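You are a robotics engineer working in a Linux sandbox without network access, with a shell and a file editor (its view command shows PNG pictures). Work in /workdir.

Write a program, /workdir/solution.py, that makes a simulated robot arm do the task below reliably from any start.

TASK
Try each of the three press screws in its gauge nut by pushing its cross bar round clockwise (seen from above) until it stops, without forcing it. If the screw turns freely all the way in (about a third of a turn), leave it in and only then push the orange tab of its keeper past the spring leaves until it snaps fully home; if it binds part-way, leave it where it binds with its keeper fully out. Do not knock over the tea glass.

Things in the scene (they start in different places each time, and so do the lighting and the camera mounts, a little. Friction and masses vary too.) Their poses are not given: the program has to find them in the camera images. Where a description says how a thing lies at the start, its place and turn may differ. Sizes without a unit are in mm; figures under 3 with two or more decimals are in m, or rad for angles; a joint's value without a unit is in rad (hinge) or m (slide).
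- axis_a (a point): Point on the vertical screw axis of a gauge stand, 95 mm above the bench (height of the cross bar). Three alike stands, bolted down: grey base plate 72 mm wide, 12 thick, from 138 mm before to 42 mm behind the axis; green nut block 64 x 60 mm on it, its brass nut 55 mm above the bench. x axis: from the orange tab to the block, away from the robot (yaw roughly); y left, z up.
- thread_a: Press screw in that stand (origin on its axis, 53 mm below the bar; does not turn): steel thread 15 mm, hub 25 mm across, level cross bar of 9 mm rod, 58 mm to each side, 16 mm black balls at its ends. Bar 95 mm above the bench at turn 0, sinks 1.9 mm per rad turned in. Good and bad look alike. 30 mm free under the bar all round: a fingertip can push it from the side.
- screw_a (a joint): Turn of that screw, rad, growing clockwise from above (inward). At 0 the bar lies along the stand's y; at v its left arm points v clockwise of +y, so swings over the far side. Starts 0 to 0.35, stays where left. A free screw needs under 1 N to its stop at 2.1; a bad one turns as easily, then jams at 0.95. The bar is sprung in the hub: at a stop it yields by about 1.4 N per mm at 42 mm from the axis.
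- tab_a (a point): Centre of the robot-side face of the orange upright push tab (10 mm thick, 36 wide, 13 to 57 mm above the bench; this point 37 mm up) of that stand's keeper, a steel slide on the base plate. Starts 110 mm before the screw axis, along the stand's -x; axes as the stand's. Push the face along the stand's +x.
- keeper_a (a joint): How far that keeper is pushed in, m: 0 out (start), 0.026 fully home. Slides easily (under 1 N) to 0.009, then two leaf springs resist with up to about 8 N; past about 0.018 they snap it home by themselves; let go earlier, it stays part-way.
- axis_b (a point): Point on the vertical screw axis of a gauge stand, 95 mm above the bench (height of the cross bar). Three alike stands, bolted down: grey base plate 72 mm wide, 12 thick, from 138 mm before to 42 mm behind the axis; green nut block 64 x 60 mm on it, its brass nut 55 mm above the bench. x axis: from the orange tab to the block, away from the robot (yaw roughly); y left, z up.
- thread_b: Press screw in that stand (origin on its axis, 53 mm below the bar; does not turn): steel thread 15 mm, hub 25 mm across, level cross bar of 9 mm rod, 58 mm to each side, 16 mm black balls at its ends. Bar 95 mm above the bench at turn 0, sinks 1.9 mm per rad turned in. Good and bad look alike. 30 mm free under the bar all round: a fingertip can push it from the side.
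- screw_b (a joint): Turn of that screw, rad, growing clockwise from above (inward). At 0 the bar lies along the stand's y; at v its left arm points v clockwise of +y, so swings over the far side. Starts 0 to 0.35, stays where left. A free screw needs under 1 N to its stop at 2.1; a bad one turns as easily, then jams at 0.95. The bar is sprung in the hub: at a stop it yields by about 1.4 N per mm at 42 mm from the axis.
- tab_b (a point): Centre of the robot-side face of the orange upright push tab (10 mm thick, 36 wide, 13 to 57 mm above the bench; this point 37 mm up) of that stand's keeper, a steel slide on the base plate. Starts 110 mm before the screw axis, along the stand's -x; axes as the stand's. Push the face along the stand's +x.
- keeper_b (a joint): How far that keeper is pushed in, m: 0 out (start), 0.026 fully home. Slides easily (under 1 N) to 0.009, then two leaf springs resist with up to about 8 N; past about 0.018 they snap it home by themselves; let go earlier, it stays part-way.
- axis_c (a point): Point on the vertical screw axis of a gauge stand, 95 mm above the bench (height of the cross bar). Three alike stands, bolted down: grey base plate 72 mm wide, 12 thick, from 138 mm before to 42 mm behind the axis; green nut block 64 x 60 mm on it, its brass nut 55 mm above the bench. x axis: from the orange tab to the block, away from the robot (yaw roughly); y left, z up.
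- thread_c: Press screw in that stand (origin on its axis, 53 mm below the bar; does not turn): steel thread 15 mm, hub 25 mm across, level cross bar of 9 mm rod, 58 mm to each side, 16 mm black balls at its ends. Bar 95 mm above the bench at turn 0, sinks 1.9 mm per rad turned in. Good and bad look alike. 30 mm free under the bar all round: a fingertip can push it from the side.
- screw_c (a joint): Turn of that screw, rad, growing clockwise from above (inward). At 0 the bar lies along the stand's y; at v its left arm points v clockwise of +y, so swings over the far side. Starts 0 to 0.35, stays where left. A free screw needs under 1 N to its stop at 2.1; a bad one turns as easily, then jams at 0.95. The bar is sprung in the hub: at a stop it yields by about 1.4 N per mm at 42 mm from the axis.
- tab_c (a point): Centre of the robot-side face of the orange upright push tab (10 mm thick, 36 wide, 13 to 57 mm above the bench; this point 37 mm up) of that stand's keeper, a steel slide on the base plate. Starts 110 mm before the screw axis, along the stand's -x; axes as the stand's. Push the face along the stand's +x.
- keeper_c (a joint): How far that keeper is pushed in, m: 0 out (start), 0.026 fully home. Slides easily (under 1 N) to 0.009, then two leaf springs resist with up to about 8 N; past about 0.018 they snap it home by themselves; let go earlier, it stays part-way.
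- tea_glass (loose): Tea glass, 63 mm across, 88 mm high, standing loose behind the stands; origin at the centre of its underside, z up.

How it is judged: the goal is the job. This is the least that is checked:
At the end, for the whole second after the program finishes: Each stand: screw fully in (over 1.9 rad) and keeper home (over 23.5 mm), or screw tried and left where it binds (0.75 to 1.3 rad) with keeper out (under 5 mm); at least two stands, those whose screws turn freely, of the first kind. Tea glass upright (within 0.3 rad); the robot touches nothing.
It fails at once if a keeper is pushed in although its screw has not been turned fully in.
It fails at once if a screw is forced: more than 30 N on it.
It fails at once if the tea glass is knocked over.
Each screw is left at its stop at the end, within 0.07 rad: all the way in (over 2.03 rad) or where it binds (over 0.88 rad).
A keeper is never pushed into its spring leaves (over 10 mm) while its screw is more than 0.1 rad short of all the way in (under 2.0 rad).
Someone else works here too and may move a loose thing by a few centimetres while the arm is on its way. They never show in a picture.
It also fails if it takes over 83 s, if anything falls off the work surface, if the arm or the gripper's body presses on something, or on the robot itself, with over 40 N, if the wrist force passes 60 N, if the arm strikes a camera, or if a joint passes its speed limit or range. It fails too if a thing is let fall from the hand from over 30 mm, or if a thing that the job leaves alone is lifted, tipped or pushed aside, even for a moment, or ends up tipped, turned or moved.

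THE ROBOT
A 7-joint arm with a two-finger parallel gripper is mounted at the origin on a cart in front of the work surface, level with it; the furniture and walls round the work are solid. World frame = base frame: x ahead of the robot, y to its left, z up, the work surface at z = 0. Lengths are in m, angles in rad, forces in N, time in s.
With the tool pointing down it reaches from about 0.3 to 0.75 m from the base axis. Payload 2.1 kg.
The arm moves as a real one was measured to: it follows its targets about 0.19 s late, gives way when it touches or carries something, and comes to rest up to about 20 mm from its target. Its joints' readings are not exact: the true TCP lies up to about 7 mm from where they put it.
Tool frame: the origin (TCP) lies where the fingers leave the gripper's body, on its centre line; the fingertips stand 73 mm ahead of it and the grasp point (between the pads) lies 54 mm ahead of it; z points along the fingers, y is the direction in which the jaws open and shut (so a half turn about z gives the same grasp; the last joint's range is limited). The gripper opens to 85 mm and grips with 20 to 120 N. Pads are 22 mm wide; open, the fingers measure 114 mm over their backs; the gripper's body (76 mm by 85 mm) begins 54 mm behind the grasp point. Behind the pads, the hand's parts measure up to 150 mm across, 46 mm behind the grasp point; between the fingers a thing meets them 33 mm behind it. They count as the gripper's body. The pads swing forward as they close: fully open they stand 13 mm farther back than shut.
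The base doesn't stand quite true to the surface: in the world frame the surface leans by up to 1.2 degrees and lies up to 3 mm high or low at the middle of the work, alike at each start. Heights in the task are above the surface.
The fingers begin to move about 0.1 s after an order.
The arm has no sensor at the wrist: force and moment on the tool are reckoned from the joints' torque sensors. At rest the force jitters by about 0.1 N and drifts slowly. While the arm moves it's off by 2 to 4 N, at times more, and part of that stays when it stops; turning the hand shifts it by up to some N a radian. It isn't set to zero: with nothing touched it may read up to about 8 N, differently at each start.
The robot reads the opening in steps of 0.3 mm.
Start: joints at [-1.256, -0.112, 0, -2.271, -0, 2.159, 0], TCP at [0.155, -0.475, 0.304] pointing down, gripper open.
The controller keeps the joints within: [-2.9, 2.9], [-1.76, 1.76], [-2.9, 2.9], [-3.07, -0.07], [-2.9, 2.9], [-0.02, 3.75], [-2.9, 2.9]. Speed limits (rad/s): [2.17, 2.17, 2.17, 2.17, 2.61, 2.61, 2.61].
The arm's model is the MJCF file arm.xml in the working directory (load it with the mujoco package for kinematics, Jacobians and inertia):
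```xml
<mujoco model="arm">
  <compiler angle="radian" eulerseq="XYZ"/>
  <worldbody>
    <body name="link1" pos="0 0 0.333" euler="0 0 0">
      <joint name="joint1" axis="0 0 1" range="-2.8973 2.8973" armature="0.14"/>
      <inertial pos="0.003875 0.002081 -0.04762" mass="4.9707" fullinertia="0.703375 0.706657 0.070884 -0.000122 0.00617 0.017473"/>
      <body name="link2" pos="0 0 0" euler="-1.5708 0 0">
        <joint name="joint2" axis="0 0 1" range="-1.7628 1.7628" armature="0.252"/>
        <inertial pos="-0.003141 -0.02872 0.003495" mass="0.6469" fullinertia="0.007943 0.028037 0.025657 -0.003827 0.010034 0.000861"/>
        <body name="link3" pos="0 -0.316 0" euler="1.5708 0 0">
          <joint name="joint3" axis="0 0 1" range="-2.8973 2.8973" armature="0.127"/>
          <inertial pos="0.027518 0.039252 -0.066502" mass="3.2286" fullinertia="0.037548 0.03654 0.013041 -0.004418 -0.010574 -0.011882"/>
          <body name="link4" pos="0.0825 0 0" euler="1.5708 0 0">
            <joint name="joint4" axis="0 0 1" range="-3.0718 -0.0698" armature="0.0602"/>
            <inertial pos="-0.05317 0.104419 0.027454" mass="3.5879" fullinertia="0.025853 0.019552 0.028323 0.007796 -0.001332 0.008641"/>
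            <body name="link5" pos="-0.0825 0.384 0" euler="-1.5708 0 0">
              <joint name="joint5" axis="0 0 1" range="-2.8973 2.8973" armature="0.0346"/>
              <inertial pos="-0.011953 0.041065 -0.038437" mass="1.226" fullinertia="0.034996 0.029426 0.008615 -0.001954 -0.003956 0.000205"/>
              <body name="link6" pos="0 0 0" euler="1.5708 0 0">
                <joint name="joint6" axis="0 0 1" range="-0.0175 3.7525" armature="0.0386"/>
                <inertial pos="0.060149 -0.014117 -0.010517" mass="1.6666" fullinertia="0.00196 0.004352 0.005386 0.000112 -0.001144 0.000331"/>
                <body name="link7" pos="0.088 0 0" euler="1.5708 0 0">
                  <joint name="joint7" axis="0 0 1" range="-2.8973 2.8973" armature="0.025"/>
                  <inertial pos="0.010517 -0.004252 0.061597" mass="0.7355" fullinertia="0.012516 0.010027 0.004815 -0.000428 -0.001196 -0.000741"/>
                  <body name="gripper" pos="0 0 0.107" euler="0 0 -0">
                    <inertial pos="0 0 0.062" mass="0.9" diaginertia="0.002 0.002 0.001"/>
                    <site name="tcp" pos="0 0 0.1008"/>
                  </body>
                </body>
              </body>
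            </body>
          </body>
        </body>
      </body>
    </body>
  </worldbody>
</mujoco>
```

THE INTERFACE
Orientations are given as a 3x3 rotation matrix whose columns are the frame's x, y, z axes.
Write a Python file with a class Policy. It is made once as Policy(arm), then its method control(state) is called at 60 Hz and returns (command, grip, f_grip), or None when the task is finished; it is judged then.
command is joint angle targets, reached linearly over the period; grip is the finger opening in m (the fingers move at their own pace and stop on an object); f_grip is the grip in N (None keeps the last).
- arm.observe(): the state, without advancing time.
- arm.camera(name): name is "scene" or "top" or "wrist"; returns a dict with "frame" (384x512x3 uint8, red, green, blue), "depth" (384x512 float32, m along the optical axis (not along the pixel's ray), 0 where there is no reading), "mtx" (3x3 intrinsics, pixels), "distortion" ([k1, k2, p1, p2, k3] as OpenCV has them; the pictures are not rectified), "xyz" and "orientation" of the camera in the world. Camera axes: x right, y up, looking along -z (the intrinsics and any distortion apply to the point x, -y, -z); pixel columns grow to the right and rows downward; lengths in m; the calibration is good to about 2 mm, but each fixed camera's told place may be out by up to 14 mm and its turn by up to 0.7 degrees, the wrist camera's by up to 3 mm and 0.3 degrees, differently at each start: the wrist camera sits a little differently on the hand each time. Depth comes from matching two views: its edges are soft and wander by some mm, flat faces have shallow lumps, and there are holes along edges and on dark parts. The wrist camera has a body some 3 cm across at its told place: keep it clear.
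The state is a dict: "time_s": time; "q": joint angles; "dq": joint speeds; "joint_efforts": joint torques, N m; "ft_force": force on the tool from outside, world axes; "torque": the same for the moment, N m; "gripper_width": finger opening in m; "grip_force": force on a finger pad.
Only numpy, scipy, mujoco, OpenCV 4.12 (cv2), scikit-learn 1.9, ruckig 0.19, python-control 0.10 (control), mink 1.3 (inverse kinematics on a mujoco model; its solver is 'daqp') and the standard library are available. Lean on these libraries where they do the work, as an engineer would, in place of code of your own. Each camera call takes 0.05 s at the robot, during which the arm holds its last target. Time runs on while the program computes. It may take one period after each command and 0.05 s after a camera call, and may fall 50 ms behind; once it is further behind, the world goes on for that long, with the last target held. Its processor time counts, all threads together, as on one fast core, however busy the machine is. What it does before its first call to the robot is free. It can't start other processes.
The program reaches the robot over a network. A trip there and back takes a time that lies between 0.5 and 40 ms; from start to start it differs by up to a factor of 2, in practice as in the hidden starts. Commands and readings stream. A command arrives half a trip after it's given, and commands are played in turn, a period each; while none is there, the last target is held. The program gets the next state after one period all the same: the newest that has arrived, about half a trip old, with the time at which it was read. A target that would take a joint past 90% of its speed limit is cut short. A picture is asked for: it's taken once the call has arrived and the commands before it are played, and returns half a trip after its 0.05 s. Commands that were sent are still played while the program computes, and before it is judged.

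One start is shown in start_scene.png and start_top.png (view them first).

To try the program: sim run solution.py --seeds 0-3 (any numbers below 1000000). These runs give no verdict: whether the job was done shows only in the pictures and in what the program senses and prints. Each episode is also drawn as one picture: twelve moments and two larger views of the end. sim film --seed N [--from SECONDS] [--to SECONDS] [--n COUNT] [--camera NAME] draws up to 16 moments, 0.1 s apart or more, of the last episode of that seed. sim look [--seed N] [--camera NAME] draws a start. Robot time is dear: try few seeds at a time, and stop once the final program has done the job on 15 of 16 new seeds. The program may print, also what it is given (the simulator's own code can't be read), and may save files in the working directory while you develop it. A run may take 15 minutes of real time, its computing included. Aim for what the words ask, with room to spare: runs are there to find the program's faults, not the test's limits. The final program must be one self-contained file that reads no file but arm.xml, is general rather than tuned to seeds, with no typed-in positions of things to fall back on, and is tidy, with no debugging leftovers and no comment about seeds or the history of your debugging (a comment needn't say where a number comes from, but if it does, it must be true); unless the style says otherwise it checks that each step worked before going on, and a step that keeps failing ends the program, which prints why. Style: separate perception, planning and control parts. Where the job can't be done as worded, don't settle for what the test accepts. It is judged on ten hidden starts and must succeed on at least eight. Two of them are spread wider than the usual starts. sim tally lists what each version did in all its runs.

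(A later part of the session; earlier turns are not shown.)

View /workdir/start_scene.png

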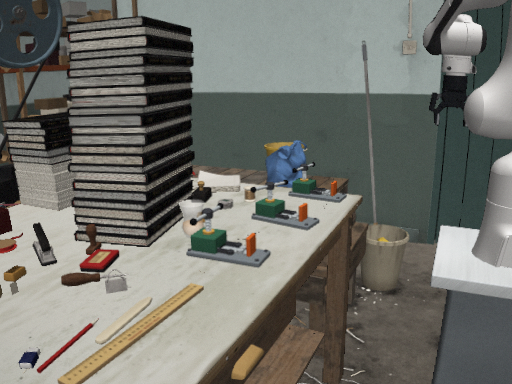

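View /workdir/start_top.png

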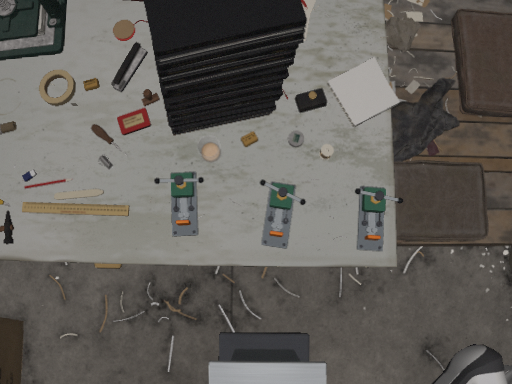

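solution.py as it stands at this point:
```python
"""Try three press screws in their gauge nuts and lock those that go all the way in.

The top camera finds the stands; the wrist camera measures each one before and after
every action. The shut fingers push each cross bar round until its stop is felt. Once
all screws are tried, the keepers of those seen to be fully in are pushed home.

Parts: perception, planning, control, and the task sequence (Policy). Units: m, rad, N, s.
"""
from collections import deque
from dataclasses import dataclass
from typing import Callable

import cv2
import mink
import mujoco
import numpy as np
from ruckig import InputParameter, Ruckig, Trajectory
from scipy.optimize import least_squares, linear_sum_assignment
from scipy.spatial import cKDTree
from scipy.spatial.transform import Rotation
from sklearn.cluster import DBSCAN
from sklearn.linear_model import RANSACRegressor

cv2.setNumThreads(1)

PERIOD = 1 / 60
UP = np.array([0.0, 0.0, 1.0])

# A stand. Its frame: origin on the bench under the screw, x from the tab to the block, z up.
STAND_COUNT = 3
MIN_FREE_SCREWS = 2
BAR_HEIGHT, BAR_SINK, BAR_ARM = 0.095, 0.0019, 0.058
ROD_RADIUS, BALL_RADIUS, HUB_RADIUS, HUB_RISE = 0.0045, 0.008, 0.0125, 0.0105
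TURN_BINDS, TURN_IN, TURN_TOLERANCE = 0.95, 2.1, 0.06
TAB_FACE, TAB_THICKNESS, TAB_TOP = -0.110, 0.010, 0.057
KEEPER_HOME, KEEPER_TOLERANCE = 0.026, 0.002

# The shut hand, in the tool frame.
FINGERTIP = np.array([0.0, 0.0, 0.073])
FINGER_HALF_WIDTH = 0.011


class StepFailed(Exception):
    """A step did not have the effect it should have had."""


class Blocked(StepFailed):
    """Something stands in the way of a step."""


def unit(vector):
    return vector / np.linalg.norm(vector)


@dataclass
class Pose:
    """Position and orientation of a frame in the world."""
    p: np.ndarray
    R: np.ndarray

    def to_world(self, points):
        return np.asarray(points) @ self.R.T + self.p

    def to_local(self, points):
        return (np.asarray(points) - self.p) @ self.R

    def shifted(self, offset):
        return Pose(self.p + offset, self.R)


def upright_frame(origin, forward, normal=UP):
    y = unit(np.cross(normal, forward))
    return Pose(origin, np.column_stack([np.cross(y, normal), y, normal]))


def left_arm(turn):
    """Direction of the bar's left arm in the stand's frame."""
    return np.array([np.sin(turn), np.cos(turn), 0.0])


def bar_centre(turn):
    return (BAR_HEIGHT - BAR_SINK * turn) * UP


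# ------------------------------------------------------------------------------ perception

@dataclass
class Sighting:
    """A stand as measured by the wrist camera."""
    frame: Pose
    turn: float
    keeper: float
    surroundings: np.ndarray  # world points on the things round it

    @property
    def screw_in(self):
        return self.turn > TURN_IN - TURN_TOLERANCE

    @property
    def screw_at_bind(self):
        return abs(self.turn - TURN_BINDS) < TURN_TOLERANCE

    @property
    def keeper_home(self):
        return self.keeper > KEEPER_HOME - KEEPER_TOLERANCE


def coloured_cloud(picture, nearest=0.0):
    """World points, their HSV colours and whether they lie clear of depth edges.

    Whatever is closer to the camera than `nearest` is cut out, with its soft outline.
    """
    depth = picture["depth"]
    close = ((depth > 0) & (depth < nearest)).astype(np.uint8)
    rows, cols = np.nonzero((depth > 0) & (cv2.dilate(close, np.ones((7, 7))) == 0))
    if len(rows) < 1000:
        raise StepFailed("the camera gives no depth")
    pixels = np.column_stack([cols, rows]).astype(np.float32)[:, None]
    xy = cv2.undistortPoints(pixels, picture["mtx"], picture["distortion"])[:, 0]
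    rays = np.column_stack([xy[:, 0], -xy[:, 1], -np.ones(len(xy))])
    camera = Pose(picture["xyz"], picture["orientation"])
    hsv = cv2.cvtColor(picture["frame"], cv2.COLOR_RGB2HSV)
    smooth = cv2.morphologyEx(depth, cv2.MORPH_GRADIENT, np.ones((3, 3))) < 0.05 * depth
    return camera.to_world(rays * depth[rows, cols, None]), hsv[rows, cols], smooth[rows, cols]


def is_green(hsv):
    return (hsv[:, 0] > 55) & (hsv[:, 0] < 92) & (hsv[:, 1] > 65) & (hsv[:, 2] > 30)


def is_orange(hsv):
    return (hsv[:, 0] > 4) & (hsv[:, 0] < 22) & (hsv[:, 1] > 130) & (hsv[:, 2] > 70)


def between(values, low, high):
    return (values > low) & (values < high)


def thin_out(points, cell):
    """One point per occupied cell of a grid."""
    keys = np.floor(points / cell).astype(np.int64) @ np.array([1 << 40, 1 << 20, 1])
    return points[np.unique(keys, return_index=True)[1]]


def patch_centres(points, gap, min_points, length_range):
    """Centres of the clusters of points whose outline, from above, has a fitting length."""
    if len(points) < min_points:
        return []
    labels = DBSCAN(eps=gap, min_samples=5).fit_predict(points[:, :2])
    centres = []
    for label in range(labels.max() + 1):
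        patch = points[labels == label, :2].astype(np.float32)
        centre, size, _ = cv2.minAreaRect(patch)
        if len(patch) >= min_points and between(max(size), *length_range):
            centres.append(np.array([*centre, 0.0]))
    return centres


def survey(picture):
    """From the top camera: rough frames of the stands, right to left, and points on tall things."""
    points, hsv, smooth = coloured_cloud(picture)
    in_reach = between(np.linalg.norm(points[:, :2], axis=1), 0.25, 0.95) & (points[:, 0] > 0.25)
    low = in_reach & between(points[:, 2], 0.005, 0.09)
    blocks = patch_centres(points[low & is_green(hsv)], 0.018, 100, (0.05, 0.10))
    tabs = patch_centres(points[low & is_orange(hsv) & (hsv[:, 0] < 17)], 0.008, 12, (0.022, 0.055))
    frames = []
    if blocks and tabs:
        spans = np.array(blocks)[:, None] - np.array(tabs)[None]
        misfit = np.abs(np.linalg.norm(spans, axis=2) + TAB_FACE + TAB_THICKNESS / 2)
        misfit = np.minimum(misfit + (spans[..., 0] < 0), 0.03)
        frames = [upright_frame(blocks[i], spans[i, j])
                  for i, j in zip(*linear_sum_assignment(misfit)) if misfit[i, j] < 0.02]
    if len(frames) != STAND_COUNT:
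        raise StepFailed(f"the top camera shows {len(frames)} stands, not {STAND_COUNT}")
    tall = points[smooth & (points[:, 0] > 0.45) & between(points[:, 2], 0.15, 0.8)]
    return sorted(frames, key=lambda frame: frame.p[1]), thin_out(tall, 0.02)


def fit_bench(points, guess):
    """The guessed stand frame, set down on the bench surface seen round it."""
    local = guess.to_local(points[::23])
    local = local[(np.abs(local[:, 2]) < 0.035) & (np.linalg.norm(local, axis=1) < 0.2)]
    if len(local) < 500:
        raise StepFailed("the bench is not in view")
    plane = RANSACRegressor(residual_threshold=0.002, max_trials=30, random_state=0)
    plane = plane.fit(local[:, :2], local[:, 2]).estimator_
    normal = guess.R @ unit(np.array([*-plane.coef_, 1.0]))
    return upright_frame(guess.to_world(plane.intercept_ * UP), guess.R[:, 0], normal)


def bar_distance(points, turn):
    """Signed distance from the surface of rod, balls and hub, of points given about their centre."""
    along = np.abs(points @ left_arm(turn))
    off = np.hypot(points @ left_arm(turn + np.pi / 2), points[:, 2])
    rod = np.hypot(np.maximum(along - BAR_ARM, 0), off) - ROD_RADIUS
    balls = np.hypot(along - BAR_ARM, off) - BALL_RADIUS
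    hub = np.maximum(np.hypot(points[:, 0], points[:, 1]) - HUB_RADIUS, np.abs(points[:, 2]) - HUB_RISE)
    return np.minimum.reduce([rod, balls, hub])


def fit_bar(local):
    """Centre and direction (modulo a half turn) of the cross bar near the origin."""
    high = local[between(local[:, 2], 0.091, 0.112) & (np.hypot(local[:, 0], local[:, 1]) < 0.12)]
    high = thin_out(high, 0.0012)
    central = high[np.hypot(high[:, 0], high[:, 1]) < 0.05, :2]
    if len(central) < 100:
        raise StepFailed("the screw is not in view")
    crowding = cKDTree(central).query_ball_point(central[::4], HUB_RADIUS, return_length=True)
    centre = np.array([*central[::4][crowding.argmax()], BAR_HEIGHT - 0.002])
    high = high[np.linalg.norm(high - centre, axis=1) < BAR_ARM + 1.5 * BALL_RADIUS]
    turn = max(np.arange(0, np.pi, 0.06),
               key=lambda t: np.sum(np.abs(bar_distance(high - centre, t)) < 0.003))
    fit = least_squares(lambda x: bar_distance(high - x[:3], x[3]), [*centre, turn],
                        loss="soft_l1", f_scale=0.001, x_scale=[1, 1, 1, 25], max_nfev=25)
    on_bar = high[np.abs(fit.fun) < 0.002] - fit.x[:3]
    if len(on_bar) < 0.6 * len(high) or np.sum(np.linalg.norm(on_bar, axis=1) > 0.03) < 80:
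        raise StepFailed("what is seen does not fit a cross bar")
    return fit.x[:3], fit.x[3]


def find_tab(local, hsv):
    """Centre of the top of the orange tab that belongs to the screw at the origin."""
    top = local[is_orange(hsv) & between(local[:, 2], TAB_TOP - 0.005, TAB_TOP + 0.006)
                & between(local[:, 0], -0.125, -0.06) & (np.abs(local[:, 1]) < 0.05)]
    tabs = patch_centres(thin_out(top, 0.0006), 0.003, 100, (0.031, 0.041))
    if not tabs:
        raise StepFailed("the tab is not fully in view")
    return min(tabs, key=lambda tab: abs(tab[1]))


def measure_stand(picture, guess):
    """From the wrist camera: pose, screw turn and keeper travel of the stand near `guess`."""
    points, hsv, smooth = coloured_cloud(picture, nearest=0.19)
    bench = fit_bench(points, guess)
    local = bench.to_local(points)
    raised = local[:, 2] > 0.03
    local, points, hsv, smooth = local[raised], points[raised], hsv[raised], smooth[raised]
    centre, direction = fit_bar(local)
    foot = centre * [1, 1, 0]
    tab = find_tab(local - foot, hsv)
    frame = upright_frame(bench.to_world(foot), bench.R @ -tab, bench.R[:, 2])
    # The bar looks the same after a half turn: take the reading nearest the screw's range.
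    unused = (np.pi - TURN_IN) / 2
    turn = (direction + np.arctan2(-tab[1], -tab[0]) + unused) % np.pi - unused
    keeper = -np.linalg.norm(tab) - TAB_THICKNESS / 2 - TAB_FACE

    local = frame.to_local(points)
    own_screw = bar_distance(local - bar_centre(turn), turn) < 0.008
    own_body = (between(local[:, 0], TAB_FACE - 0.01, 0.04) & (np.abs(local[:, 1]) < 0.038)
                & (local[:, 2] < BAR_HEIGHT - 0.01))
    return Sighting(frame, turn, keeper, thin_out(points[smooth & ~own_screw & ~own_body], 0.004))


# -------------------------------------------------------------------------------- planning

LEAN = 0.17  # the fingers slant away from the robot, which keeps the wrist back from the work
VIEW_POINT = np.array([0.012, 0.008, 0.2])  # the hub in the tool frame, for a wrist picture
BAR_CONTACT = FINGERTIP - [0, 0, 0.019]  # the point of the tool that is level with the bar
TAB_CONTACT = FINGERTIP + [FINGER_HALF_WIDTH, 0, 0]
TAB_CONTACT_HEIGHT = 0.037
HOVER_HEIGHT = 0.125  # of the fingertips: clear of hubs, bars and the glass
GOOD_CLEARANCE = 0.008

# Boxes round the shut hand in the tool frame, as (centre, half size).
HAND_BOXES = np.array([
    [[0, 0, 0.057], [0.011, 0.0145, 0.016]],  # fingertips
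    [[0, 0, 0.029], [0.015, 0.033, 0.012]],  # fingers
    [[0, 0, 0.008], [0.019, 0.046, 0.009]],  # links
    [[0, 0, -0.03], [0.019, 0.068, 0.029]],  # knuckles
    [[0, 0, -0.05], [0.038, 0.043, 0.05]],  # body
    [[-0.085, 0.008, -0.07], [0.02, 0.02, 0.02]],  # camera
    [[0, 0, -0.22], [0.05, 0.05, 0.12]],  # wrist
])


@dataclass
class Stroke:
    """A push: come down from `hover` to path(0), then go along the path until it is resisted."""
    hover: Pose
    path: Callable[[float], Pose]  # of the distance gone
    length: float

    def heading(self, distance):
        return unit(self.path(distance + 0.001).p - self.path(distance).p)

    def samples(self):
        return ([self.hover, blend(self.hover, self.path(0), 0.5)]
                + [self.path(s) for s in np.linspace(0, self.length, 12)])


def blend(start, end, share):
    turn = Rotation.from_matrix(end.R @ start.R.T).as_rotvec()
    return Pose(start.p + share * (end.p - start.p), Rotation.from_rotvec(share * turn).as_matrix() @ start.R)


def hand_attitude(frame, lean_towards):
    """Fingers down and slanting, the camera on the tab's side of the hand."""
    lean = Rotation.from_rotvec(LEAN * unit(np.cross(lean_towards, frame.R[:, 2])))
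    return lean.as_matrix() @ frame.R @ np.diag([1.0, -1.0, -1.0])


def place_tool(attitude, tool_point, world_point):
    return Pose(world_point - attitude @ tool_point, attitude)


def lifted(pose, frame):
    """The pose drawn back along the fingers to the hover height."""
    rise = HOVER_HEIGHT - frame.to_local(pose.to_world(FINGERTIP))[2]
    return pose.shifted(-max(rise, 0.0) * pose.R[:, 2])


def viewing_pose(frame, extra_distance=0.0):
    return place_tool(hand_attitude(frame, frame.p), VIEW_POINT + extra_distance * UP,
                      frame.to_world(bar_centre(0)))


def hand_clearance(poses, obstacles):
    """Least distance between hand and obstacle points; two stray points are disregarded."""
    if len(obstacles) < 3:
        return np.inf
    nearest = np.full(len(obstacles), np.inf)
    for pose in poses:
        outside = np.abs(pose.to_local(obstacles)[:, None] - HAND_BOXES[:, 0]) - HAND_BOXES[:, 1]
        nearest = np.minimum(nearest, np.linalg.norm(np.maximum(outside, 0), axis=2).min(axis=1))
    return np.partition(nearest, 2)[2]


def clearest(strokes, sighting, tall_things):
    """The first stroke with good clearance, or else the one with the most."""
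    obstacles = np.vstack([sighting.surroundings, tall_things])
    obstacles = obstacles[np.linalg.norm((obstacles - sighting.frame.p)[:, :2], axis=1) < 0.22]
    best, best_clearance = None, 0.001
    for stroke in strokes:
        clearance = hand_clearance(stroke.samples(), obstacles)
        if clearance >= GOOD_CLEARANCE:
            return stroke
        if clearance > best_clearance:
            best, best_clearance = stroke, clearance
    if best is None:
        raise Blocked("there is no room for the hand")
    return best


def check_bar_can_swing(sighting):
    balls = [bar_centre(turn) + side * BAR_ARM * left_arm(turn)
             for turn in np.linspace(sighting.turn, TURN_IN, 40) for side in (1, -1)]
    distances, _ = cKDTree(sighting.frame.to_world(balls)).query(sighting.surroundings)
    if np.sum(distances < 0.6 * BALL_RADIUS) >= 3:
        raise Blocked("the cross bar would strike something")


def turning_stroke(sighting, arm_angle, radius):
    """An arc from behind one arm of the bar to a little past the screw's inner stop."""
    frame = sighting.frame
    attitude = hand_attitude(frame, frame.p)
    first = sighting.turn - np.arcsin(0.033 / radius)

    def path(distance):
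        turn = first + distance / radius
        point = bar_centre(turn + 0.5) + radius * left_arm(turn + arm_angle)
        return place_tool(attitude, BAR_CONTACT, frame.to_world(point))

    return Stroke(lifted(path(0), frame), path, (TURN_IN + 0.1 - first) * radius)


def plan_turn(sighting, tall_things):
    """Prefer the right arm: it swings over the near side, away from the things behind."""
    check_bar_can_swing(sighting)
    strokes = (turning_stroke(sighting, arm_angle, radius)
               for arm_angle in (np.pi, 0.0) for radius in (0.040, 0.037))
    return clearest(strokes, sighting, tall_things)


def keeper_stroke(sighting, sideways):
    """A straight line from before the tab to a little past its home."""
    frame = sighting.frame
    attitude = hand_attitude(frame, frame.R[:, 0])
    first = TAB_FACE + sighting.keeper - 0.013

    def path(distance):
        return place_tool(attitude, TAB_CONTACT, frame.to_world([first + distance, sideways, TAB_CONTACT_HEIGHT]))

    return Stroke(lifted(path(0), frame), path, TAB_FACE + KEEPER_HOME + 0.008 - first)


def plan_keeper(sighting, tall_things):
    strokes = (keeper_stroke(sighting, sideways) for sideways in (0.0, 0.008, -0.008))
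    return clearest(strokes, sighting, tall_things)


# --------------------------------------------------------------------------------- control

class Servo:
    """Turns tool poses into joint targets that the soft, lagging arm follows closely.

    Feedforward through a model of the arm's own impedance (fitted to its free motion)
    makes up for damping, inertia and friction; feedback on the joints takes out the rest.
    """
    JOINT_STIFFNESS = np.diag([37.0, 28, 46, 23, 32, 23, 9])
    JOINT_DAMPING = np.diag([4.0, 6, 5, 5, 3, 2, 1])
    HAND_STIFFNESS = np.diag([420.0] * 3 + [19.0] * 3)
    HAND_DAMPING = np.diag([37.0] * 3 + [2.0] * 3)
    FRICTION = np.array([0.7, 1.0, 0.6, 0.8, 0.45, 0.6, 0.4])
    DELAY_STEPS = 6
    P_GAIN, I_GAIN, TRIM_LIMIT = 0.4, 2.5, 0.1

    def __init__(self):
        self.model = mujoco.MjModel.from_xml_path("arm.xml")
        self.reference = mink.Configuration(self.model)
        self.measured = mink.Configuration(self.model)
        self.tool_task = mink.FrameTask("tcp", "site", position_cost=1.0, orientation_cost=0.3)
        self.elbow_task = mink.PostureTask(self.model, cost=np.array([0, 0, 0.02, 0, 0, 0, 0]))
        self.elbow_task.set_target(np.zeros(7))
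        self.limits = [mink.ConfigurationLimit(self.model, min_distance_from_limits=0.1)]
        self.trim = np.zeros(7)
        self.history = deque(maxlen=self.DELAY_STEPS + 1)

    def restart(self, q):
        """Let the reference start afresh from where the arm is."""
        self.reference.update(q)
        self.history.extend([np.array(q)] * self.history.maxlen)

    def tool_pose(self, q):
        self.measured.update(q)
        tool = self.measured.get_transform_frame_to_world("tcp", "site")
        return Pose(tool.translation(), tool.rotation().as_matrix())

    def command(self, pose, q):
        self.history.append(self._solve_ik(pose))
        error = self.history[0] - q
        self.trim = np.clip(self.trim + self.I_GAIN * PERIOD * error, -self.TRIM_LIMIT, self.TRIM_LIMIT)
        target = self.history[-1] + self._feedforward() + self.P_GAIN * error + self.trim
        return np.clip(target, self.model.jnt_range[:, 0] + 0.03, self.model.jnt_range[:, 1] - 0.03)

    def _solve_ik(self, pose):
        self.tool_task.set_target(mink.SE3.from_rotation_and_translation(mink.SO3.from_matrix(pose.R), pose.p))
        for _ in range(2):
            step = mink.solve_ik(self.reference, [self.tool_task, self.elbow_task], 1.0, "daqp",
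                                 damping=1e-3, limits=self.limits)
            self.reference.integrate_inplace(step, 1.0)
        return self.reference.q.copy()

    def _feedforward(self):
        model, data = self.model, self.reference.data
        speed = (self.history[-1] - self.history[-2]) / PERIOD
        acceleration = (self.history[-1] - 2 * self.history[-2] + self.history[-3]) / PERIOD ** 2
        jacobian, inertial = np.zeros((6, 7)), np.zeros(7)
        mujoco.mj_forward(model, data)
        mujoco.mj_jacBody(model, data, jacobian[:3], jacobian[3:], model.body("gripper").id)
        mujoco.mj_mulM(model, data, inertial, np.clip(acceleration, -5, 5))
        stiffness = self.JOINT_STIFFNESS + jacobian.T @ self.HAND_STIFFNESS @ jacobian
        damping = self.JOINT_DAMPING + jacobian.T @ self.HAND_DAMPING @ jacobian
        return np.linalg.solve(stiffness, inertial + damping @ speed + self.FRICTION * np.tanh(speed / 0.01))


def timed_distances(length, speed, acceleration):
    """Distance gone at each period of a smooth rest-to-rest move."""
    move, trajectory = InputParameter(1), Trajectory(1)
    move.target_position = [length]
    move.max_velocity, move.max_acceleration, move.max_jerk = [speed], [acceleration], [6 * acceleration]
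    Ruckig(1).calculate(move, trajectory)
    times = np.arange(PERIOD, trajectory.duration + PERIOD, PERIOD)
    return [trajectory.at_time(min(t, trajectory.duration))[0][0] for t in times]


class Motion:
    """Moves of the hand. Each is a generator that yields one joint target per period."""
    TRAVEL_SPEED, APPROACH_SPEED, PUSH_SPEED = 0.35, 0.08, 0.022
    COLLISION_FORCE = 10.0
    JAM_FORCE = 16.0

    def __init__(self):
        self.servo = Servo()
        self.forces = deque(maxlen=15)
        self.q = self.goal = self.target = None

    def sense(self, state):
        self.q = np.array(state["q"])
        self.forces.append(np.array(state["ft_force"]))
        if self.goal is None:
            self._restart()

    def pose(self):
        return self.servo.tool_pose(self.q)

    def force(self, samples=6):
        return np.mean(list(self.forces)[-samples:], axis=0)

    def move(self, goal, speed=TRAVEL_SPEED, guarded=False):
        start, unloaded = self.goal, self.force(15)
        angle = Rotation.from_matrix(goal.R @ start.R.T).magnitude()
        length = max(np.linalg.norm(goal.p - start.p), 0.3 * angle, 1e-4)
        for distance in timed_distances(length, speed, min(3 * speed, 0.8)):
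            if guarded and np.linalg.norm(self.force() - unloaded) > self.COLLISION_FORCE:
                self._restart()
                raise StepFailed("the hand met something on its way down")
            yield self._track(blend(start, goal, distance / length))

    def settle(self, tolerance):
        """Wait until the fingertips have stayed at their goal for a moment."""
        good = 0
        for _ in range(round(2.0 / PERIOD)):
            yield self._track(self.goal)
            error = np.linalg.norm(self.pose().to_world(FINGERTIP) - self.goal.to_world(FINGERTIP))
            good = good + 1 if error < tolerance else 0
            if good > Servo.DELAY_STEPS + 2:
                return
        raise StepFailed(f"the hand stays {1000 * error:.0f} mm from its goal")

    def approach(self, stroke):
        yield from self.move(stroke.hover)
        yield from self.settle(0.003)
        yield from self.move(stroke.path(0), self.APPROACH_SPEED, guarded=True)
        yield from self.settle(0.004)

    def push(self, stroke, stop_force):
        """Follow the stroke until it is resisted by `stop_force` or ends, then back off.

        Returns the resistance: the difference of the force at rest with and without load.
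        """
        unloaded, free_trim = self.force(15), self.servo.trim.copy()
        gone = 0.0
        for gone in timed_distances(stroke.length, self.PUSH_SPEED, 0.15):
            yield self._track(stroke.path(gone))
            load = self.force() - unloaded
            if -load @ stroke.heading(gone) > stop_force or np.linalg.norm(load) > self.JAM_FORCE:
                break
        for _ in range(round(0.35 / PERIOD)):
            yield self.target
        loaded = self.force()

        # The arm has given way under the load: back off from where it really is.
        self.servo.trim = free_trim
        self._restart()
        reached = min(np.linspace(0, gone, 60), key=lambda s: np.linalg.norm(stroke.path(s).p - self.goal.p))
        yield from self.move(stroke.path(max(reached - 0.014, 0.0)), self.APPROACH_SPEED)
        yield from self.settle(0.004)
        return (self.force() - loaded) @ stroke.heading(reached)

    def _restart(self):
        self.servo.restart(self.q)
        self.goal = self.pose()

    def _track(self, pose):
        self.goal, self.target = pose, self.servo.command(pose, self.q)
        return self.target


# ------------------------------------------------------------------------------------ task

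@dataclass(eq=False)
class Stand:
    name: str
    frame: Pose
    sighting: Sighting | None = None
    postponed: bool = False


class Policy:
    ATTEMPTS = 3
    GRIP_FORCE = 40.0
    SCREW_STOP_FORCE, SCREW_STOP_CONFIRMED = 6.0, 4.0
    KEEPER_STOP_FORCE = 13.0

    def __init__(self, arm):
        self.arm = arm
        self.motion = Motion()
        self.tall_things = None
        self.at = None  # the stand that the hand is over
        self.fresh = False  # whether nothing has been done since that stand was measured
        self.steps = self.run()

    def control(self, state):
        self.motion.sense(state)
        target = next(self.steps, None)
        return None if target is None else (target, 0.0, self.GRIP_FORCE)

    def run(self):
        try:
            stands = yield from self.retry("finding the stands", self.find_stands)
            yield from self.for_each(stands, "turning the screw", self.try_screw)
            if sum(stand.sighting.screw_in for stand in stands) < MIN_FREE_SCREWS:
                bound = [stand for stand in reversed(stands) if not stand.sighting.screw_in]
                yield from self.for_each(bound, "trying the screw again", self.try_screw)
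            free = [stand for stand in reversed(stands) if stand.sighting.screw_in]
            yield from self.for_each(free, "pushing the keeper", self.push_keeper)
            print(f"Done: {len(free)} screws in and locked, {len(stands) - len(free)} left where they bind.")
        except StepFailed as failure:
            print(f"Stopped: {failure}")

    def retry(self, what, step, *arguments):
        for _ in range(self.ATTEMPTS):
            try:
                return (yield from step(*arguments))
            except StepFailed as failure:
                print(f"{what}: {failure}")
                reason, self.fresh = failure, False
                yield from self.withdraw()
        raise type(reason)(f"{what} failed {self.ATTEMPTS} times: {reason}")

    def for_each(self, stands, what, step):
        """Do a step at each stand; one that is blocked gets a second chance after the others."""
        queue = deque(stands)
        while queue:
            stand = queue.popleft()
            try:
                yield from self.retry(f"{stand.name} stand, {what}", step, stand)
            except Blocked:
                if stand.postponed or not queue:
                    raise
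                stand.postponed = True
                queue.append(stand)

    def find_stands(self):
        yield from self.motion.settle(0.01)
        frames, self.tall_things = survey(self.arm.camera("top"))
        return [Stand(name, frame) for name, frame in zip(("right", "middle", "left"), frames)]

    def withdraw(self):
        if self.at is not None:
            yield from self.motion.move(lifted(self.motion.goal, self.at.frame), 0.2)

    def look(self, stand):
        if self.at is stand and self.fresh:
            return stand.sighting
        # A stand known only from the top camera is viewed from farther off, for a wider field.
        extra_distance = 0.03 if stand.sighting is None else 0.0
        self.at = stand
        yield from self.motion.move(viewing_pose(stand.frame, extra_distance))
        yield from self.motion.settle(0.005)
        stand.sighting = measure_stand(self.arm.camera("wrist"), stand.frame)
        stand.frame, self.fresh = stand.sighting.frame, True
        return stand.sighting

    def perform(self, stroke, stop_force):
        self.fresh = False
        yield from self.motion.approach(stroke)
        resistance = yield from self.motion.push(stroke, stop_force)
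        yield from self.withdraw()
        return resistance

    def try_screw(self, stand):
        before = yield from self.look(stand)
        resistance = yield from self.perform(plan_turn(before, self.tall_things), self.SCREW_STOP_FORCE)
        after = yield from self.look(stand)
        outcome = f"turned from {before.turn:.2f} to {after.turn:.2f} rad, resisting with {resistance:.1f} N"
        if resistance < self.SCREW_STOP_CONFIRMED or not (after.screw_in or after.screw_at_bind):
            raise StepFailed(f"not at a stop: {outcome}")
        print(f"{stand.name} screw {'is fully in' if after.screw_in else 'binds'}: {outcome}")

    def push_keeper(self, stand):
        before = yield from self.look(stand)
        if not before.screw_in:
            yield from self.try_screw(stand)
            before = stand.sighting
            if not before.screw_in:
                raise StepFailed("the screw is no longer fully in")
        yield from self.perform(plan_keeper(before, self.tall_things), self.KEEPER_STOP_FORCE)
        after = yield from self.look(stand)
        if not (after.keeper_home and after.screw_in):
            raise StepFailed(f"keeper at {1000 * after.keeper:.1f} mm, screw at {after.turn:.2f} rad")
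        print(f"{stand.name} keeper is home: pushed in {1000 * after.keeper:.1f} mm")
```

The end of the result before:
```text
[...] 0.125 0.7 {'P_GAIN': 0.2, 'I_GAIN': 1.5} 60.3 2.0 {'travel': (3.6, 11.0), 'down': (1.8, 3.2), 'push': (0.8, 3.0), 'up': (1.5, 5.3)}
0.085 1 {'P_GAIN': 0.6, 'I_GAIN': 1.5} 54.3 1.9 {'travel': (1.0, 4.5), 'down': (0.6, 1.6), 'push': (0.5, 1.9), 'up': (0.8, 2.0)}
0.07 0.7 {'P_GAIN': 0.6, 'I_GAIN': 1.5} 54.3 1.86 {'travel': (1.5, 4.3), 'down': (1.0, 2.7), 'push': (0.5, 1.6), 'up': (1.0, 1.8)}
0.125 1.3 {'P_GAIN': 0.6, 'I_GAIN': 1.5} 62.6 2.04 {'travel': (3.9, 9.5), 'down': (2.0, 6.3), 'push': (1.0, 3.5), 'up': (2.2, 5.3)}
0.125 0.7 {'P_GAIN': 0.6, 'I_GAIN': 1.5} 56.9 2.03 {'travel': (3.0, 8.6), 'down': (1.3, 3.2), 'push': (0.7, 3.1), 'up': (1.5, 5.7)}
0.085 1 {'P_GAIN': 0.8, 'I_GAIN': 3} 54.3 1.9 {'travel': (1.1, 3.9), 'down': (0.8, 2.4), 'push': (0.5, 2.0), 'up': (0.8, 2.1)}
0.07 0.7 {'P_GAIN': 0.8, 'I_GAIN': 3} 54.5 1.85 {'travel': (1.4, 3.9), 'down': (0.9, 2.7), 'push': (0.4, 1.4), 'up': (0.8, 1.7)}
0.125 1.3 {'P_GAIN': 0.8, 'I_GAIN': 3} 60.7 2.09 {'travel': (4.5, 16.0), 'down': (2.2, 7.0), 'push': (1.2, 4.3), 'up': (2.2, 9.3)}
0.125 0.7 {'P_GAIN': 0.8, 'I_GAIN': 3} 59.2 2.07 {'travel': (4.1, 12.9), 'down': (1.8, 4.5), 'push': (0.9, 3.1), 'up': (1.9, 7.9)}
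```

```bash
cd /workdir; python - <<'E'
s=open('solution.py').read()
s=s.replace("P_GAIN, I_GAIN, TRIM_LIMIT = 0.4, 2.5, 0.1","P_GAIN, I_GAIN, TRIM_LIMIT = 0.6, 2.0, 0.1")
s=s.replace("self.measured = mink.Configuration(self.model)","self.scratch = mink.Configuration(self.model)")
s=s.replace("""        self.measured.update(q)
        tool = self.measured.get""","""        self.scratch.update(q)
        tool = self.scratch.get""")
s=s.replace("""    def command(self, pose, q):
        self.history.append(self._solve_ik(pose))""","""    def largest_joint_step(self, poses):
        \"\"\"The most that any joint turns from one of the poses to the next.\"\"\"
        self.scratch.update(self.reference.q)
        return np.abs(np.diff([self._solve_ik(self.scratch, pose) for pose in poses], axis=0)).max()

    def command(self, pose, q):
        self.history.append(self._solve_ik(self.reference, pose))""")
s=s.replace("def _solve_ik(self, pose):","def _solve_ik(self, configuration, pose):")
s=s.replace("mink.solve_ik(self.reference,","mink.solve_ik(configuration,").replace("""            self.reference.integrate_inplace(step, 1.0)
        return self.reference.q.copy()""","""            configuration.integrate_inplace(step, 1.0)
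        return configuration.q.copy()""")
s=s.replace("""        for distance in timed_distances(length, speed, min(3 * speed, 0.8)):""","""        pieces = 8
        joint_step = self.servo.largest_joint_step([blend(start, goal, i / pieces) for i in range(pieces + 1)])
        speed = min(speed, self.JOINT_SPEED * length / max(pieces * joint_step, 1e-6))
        for distance in timed_distances(length, speed, min(3 * speed, 0.8)):""")
s=s.replace("    COLLISION_FORCE = 10.0\n","    JOINT_SPEED = 1.3\n    COLLISION_FORCE = 10.0\n")
open('solution.py','w').write(s)
E
sed -i 's/^for P_,I_ in .*/for P_,I_ in ((.6,2),):/' dev/off.py; python dev/off.py | tail -4
cat > dev/tail.py <<'E'


_Base = Policy
class _Arm:
    def __init__(s, arm, pol): s.arm, s.pol = arm, pol
    def camera(s, n):
        c = s.arm.camera(n); s.pol.pics.append((n, c, s.pol.st)); return c
class Policy(_Base):
    def __init__(s, arm):
        s.log, s.pics = [], []
        super().__init__(_Arm(arm, s))
    def control(s, st):
        s.st = st
        r = super().control(st)
        g = s.steps; names = []
        while g is not None and hasattr(g, 'gi_code'):
            names.append(g.gi_code.co_name); g = g.gi_yieldfrom
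        s.log.append((st, None if r is None else r[0], s.motion.goal.to_world(FINGERTIP), s.motion.pose().to_world(FINGERTIP), '/'.join(names[-2:]), s.motion.servo.trim.copy()))
        if r is None:
            import pickle, glob
            n = len(glob.glob('/workdir/data/r_*.pkl'))
            pickle.dump((s.log, s.pics), open(f'/workdir/data/r_{n:03d}.pkl', 'wb')); print('log', n)
        return r
E
cat solution.py dev/tail.py > dev/logged.py; sim run dev/logged.py --seeds 6
```

```text
0.085 1 {'P_GAIN': 0.8, 'I_GAIN': 3} 54.4 1.31 {'travel': (1.1, 3.9), 'down': (0.8, 2.4), 'push': (0.5, 1.8), 'up': (0.8, 2.1)}
0.07 0.7 {'P_GAIN': 0.8, 'I_GAIN': 3} 54.7 1.29 {'travel': (1.3, 3.9), 'down': (0.9, 2.7), 'push': (0.4, 1.9), 'up': (0.8, 1.7)}
0.125 1.3 {'P_GAIN': 0.8, 'I_GAIN': 3} 60.6 1.49 {'travel': (4.5, 16.0), 'down': (2.1, 7.0), 'push': (1.2, 4.3), 'up': (2.3, 9.3)}
0.125 0.7 {'P_GAIN': 0.8, 'I_GAIN': 3} 59.6 1.47 {'travel': (4.1, 12.9), 'down': (1.7, 4.5), 'push': (0.9, 3.1), 'up': (1.8, 7.9)}
seed 6: ran (58.18 s, 0.2 s of it while the program computed)
  peaks (forces smoothed over 0.04 s; joint_speed as a share of its limit): {'wrist_N': 17.48, 'joint_speed': 0.49}
  printed:
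    right screw is fully in: turned from 0.29 to 2.10 rad, resisting with 11.4 N
    middle screw is fully in: turned from 0.02 to 2.10 rad, resisting with 7.7 N
    left screw binds: turned from 0.27 to 0.95 rad, resisting with 9.2 N
    middle keeper is home: pushed in 25.5 mm
    right keeper is home: pushed in 25.6 mm
    Done: 2 screws in and locked, 1 left where they bind.
    log 0
seed 6 drawn, picture: /workdir/pics/film_3_6.png
1 run
```

```bash
cd /workdir; cat > dev/plot.py <<'E'
import pickle,numpy as np,sys
import matplotlib; matplotlib.use('Agg'); import matplotlib.pyplot as plt
log,pics=pickle.load(open(f'data/r_{int(sys.argv[1]):03d}.pkl','rb'))
t=np.array([l[0]['time_s'] for l in log]);F=np.array([l[0]['ft_force'] for l in log]);G=np.array([l[2] for l in log]);X=np.array([l[3] for l in log])
fig,ax=plt.subplots(4,1,figsize=(20,12),sharex=True)
ax[0].plot(t,F);ax[1].plot(t[6:],(X[6:]-G[:-6])*1e3);ax[1].set_ylim(-15,15);ax[2].plot(t,X);ax[3].plot(t[1:],np.array([l[5] for l in log])[1:])
for i in range(1,len(log)):
    if log[i][4]!=log[i-1][4]: ax[2].text(t[i],-.3,log[i][4],rotation=90,fontsize=8);[a.axvline(t[i],lw=.3,c='k') for a in ax]
plt.tight_layout();plt.savefig('m.png',dpi=90)
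E
python dev/plot.py 0
```

View /workdir/m.png

View /workdir/pics/film_3_6.png

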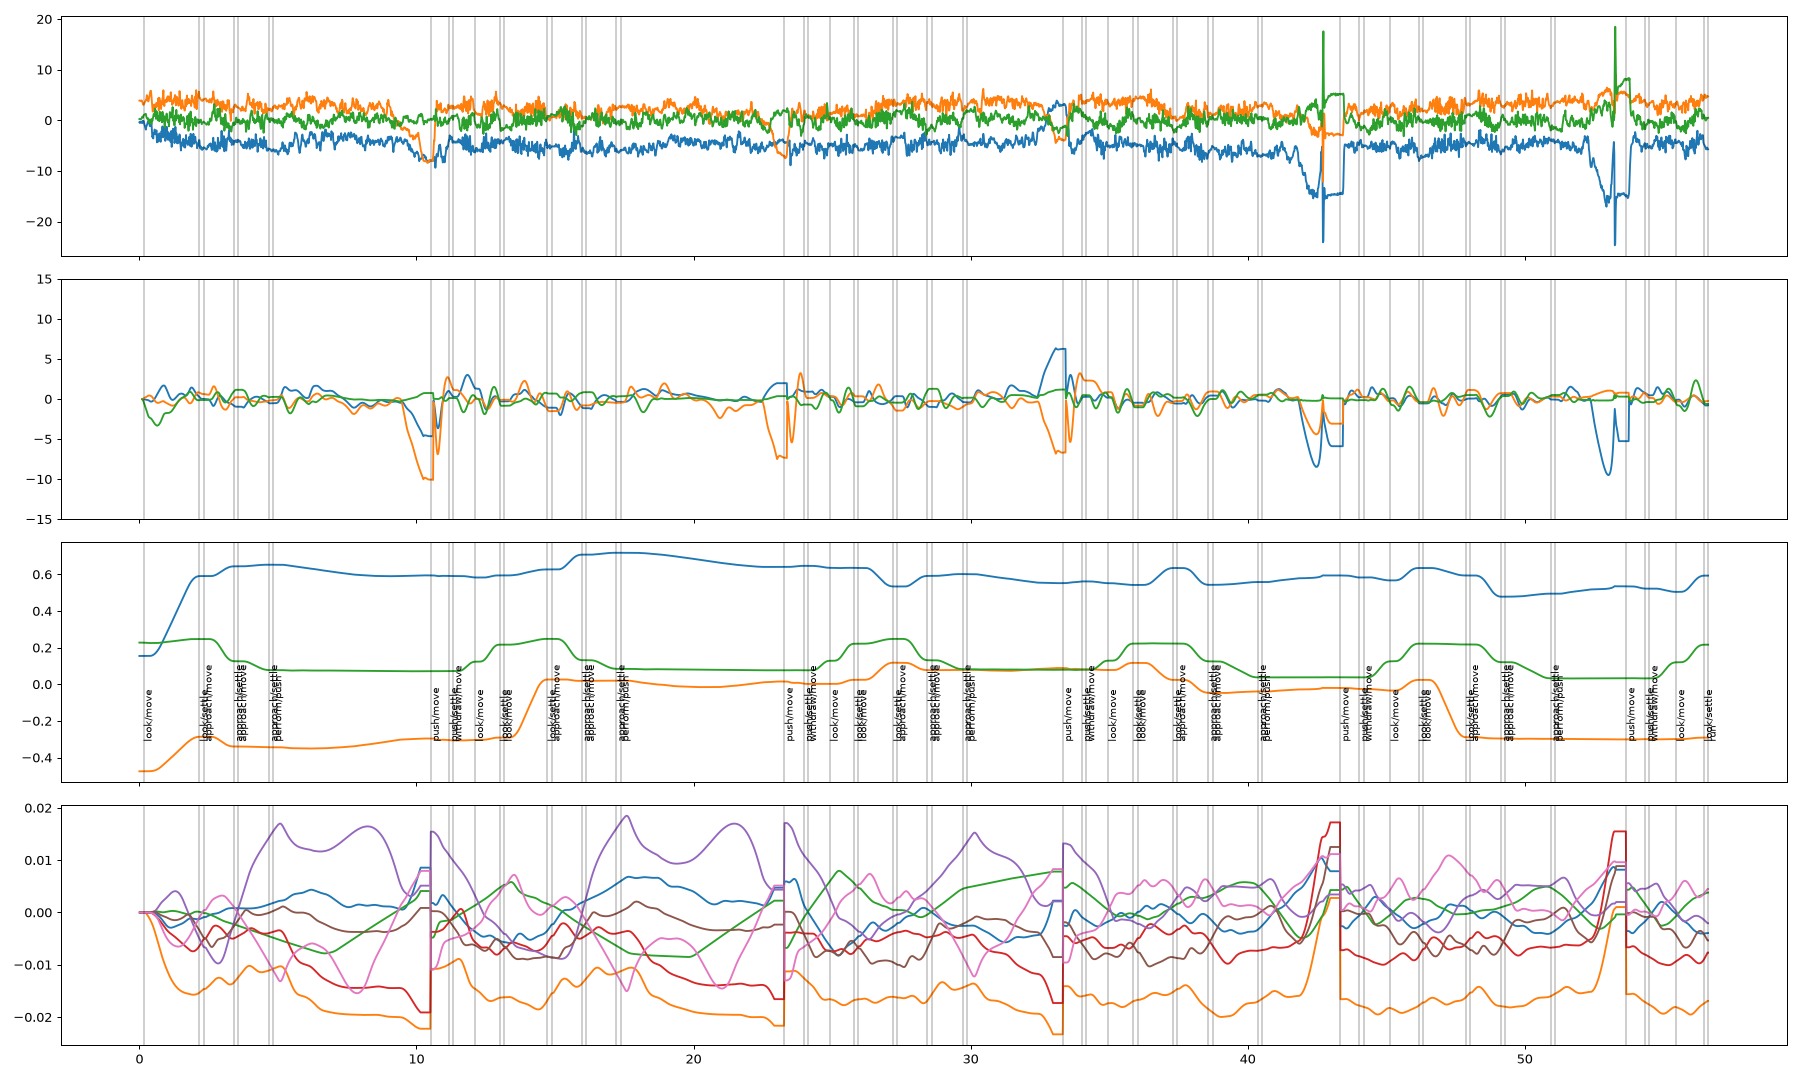

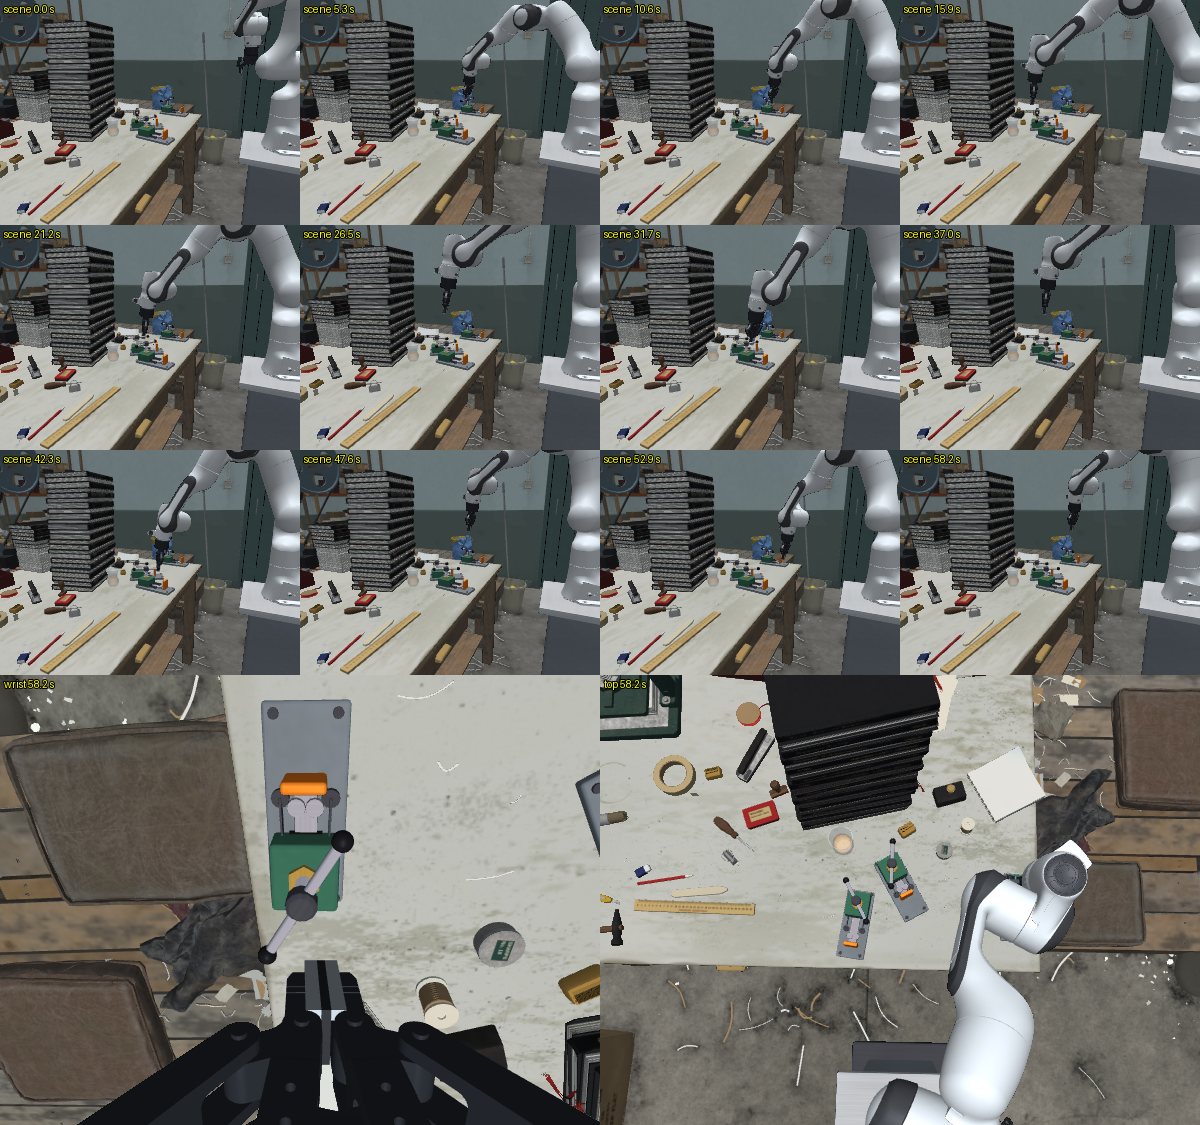

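```bash
cd /workdir; python - <<'E'
s=open('solution.py').read()
s=s.replace("JAM_FORCE = 16.0","JAM_MARGIN = 7.0  # how far the whole load may exceed a push's stop force")
s=s.replace("np.linalg.norm(load) > self.JAM_FORCE","np.linalg.norm(load) > stop_force + self.JAM_MARGIN")
s=s.replace("KEEPER_STOP_FORCE = 13.0","KEEPER_STOP_FORCE = 17.0")
s=s.replace("""    postponed: bool = False
""","""    view_back: float = VIEW_STEP  # a stand not yet well seen is viewed from farther off
    postponed: bool = False
""")
s=s.replace("""        # A stand known only from the top camera is viewed from farther off, for a wider field.
        extra_distance = 0.03 if stand.sighting is None else 0.0
""","")
s=s.replace("viewing_pose(stand.frame, extra_distance)","viewing_pose(stand.frame, stand.view_back)")
s=s.replace("""        stand.sighting = measure_stand(self.arm.camera("wrist"), stand.frame)
        stand.frame, self.fresh = stand.sighting.frame, True
""","""        try:
            stand.sighting = measure_stand(self.arm.camera("wrist"), stand.frame)
        except StepFailed:
            stand.view_back += VIEW_STEP
            raise
        stand.frame, stand.view_back, self.fresh = stand.sighting.frame, 0.0, True
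""")
s=s.replace("def viewing_pose(frame, extra_distance=0.0):","def viewing_pose(frame, extra_distance):")
s=s.replace("BAR_CONTACT = ","VIEW_STEP = 0.03\nBAR_CONTACT = ",1)
open('solution.py','w').write(s)
E
cat solution.py dev/tail.py > dev/logged.py; for s in 36 16 28 40 31; do sim run dev/logged.py --seeds $s; done
```

```text
seed 36: ran (58.27 s, 0.2 s of it while the program computed)
  peaks (forces smoothed over 0.04 s; joint_speed as a share of its limit): {'wrist_N': 16.16, 'joint_speed': 0.5}
  printed:
    right screw is fully in: turned from 0.09 to 2.10 rad, resisting with 6.4 N
    middle screw is fully in: turned from 0.32 to 2.10 rad, resisting with 7.4 N
    left screw binds: turned from 0.07 to 0.95 rad, resisting with 6.9 N
    middle keeper is home: pushed in 25.8 mm
    right keeper is home: pushed in 25.8 mm
    Done: 2 screws in and locked, 1 left where they bind.
    log 1
seed 36 drawn, picture: /workdir/pics/film_4_36.png
1 run
seed 16: ran (55.57 s, 0.17 s of it while the program computed)
  peaks (forces smoothed over 0.04 s; joint_speed as a share of its limit): {'wrist_N': 19.3, 'joint_speed': 0.44}; upsets: ['tea_glass was moved 20 mm at 16.5 s']
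  printed:
    right screw is fully in: turned from 0.24 to 2.10 rad, resisting with 9.7 N
    middle screw binds: turned from 0.34 to 0.95 rad, resisting with 9.0 N
    left screw is fully in: turned from 0.34 to 2.09 rad, resisting with 8.1 N
    left keeper is home: pushed in 25.7 mm
    right keeper is home: pushed in 25.8 mm
    Done: 2 screws in and locked, 1 left where they bind.
    log 2
seed 16 drawn, picture: /workdir/pics/film_5_16.png
1 run
seed 28: ran (56.73 s, 0.23 s of it while the program computed)
  peaks (forces smoothed over 0.04 s; joint_speed as a share of its limit): {'wrist_N': 22.39, 'joint_speed': 0.49}
  printed:
    right screw binds: turned from 0.32 to 0.95 rad, resisting with 14.2 N
    middle screw is fully in: turned from 0.03 to 2.10 rad, resisting with 8.3 N
    left screw is fully in: turned from 0.11 to 2.10 rad, resisting with 9.9 N
    left keeper is home: pushed in 25.7 mm
    middle keeper is home: pushed in 25.5 mm
    Done: 2 screws in and locked, 1 left where they bind.
    log 3
seed 28 drawn, picture: /workdir/pics/film_6_28.png
1 run
seed 40: ran (59.18 s, 0.23 s of it while the program computed)
  peaks (forces smoothed over 0.04 s; joint_speed as a share of its limit): {'wrist_N': 17.48, 'joint_speed': 0.5}
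  printed:
    right screw is fully in: turned from 0.07 to 2.10 rad, resisting with 9.2 N
    middle screw is fully in: turned from 0.02 to 2.10 rad, resisting with 14.1 N
    left screw binds: turned from 0.12 to 0.95 rad, resisting with 7.2 N
    middle keeper is home: pushed in 25.2 mm
    right keeper is home: pushed in 25.6 mm
    Done: 2 screws in and locked, 1 left where they bind.
    log 4
seed 40 drawn, picture: /workdir/pics/film_7_40.png
1 run
seed 31: ran (57.28 s, 0.21 s of it while the program computed)
  peaks (forces smoothed over 0.04 s; joint_speed as a share of its limit): {'wrist_N': 19.55, 'joint_speed': 0.42}; upsets: ['tea_glass was moved 18 mm at 25.7 s']
  printed:
    right screw is fully in: turned from 0.08 to 2.10 rad, resisting with 7.7 N
    middle screw binds: turned from 0.15 to 0.95 rad, resisting with 6.1 N
    left screw is fully in: turned from 0.04 to 2.10 rad, resisting with 10.0 N
    left keeper is home: pushed in 25.7 mm
    right keeper is home: pushed in 25.2 mm
    Done: 2 screws in and locked, 1 left where they bind.
    log 5
seed 31 drawn, picture: /workdir/pics/film_8_31.png
1 run
```

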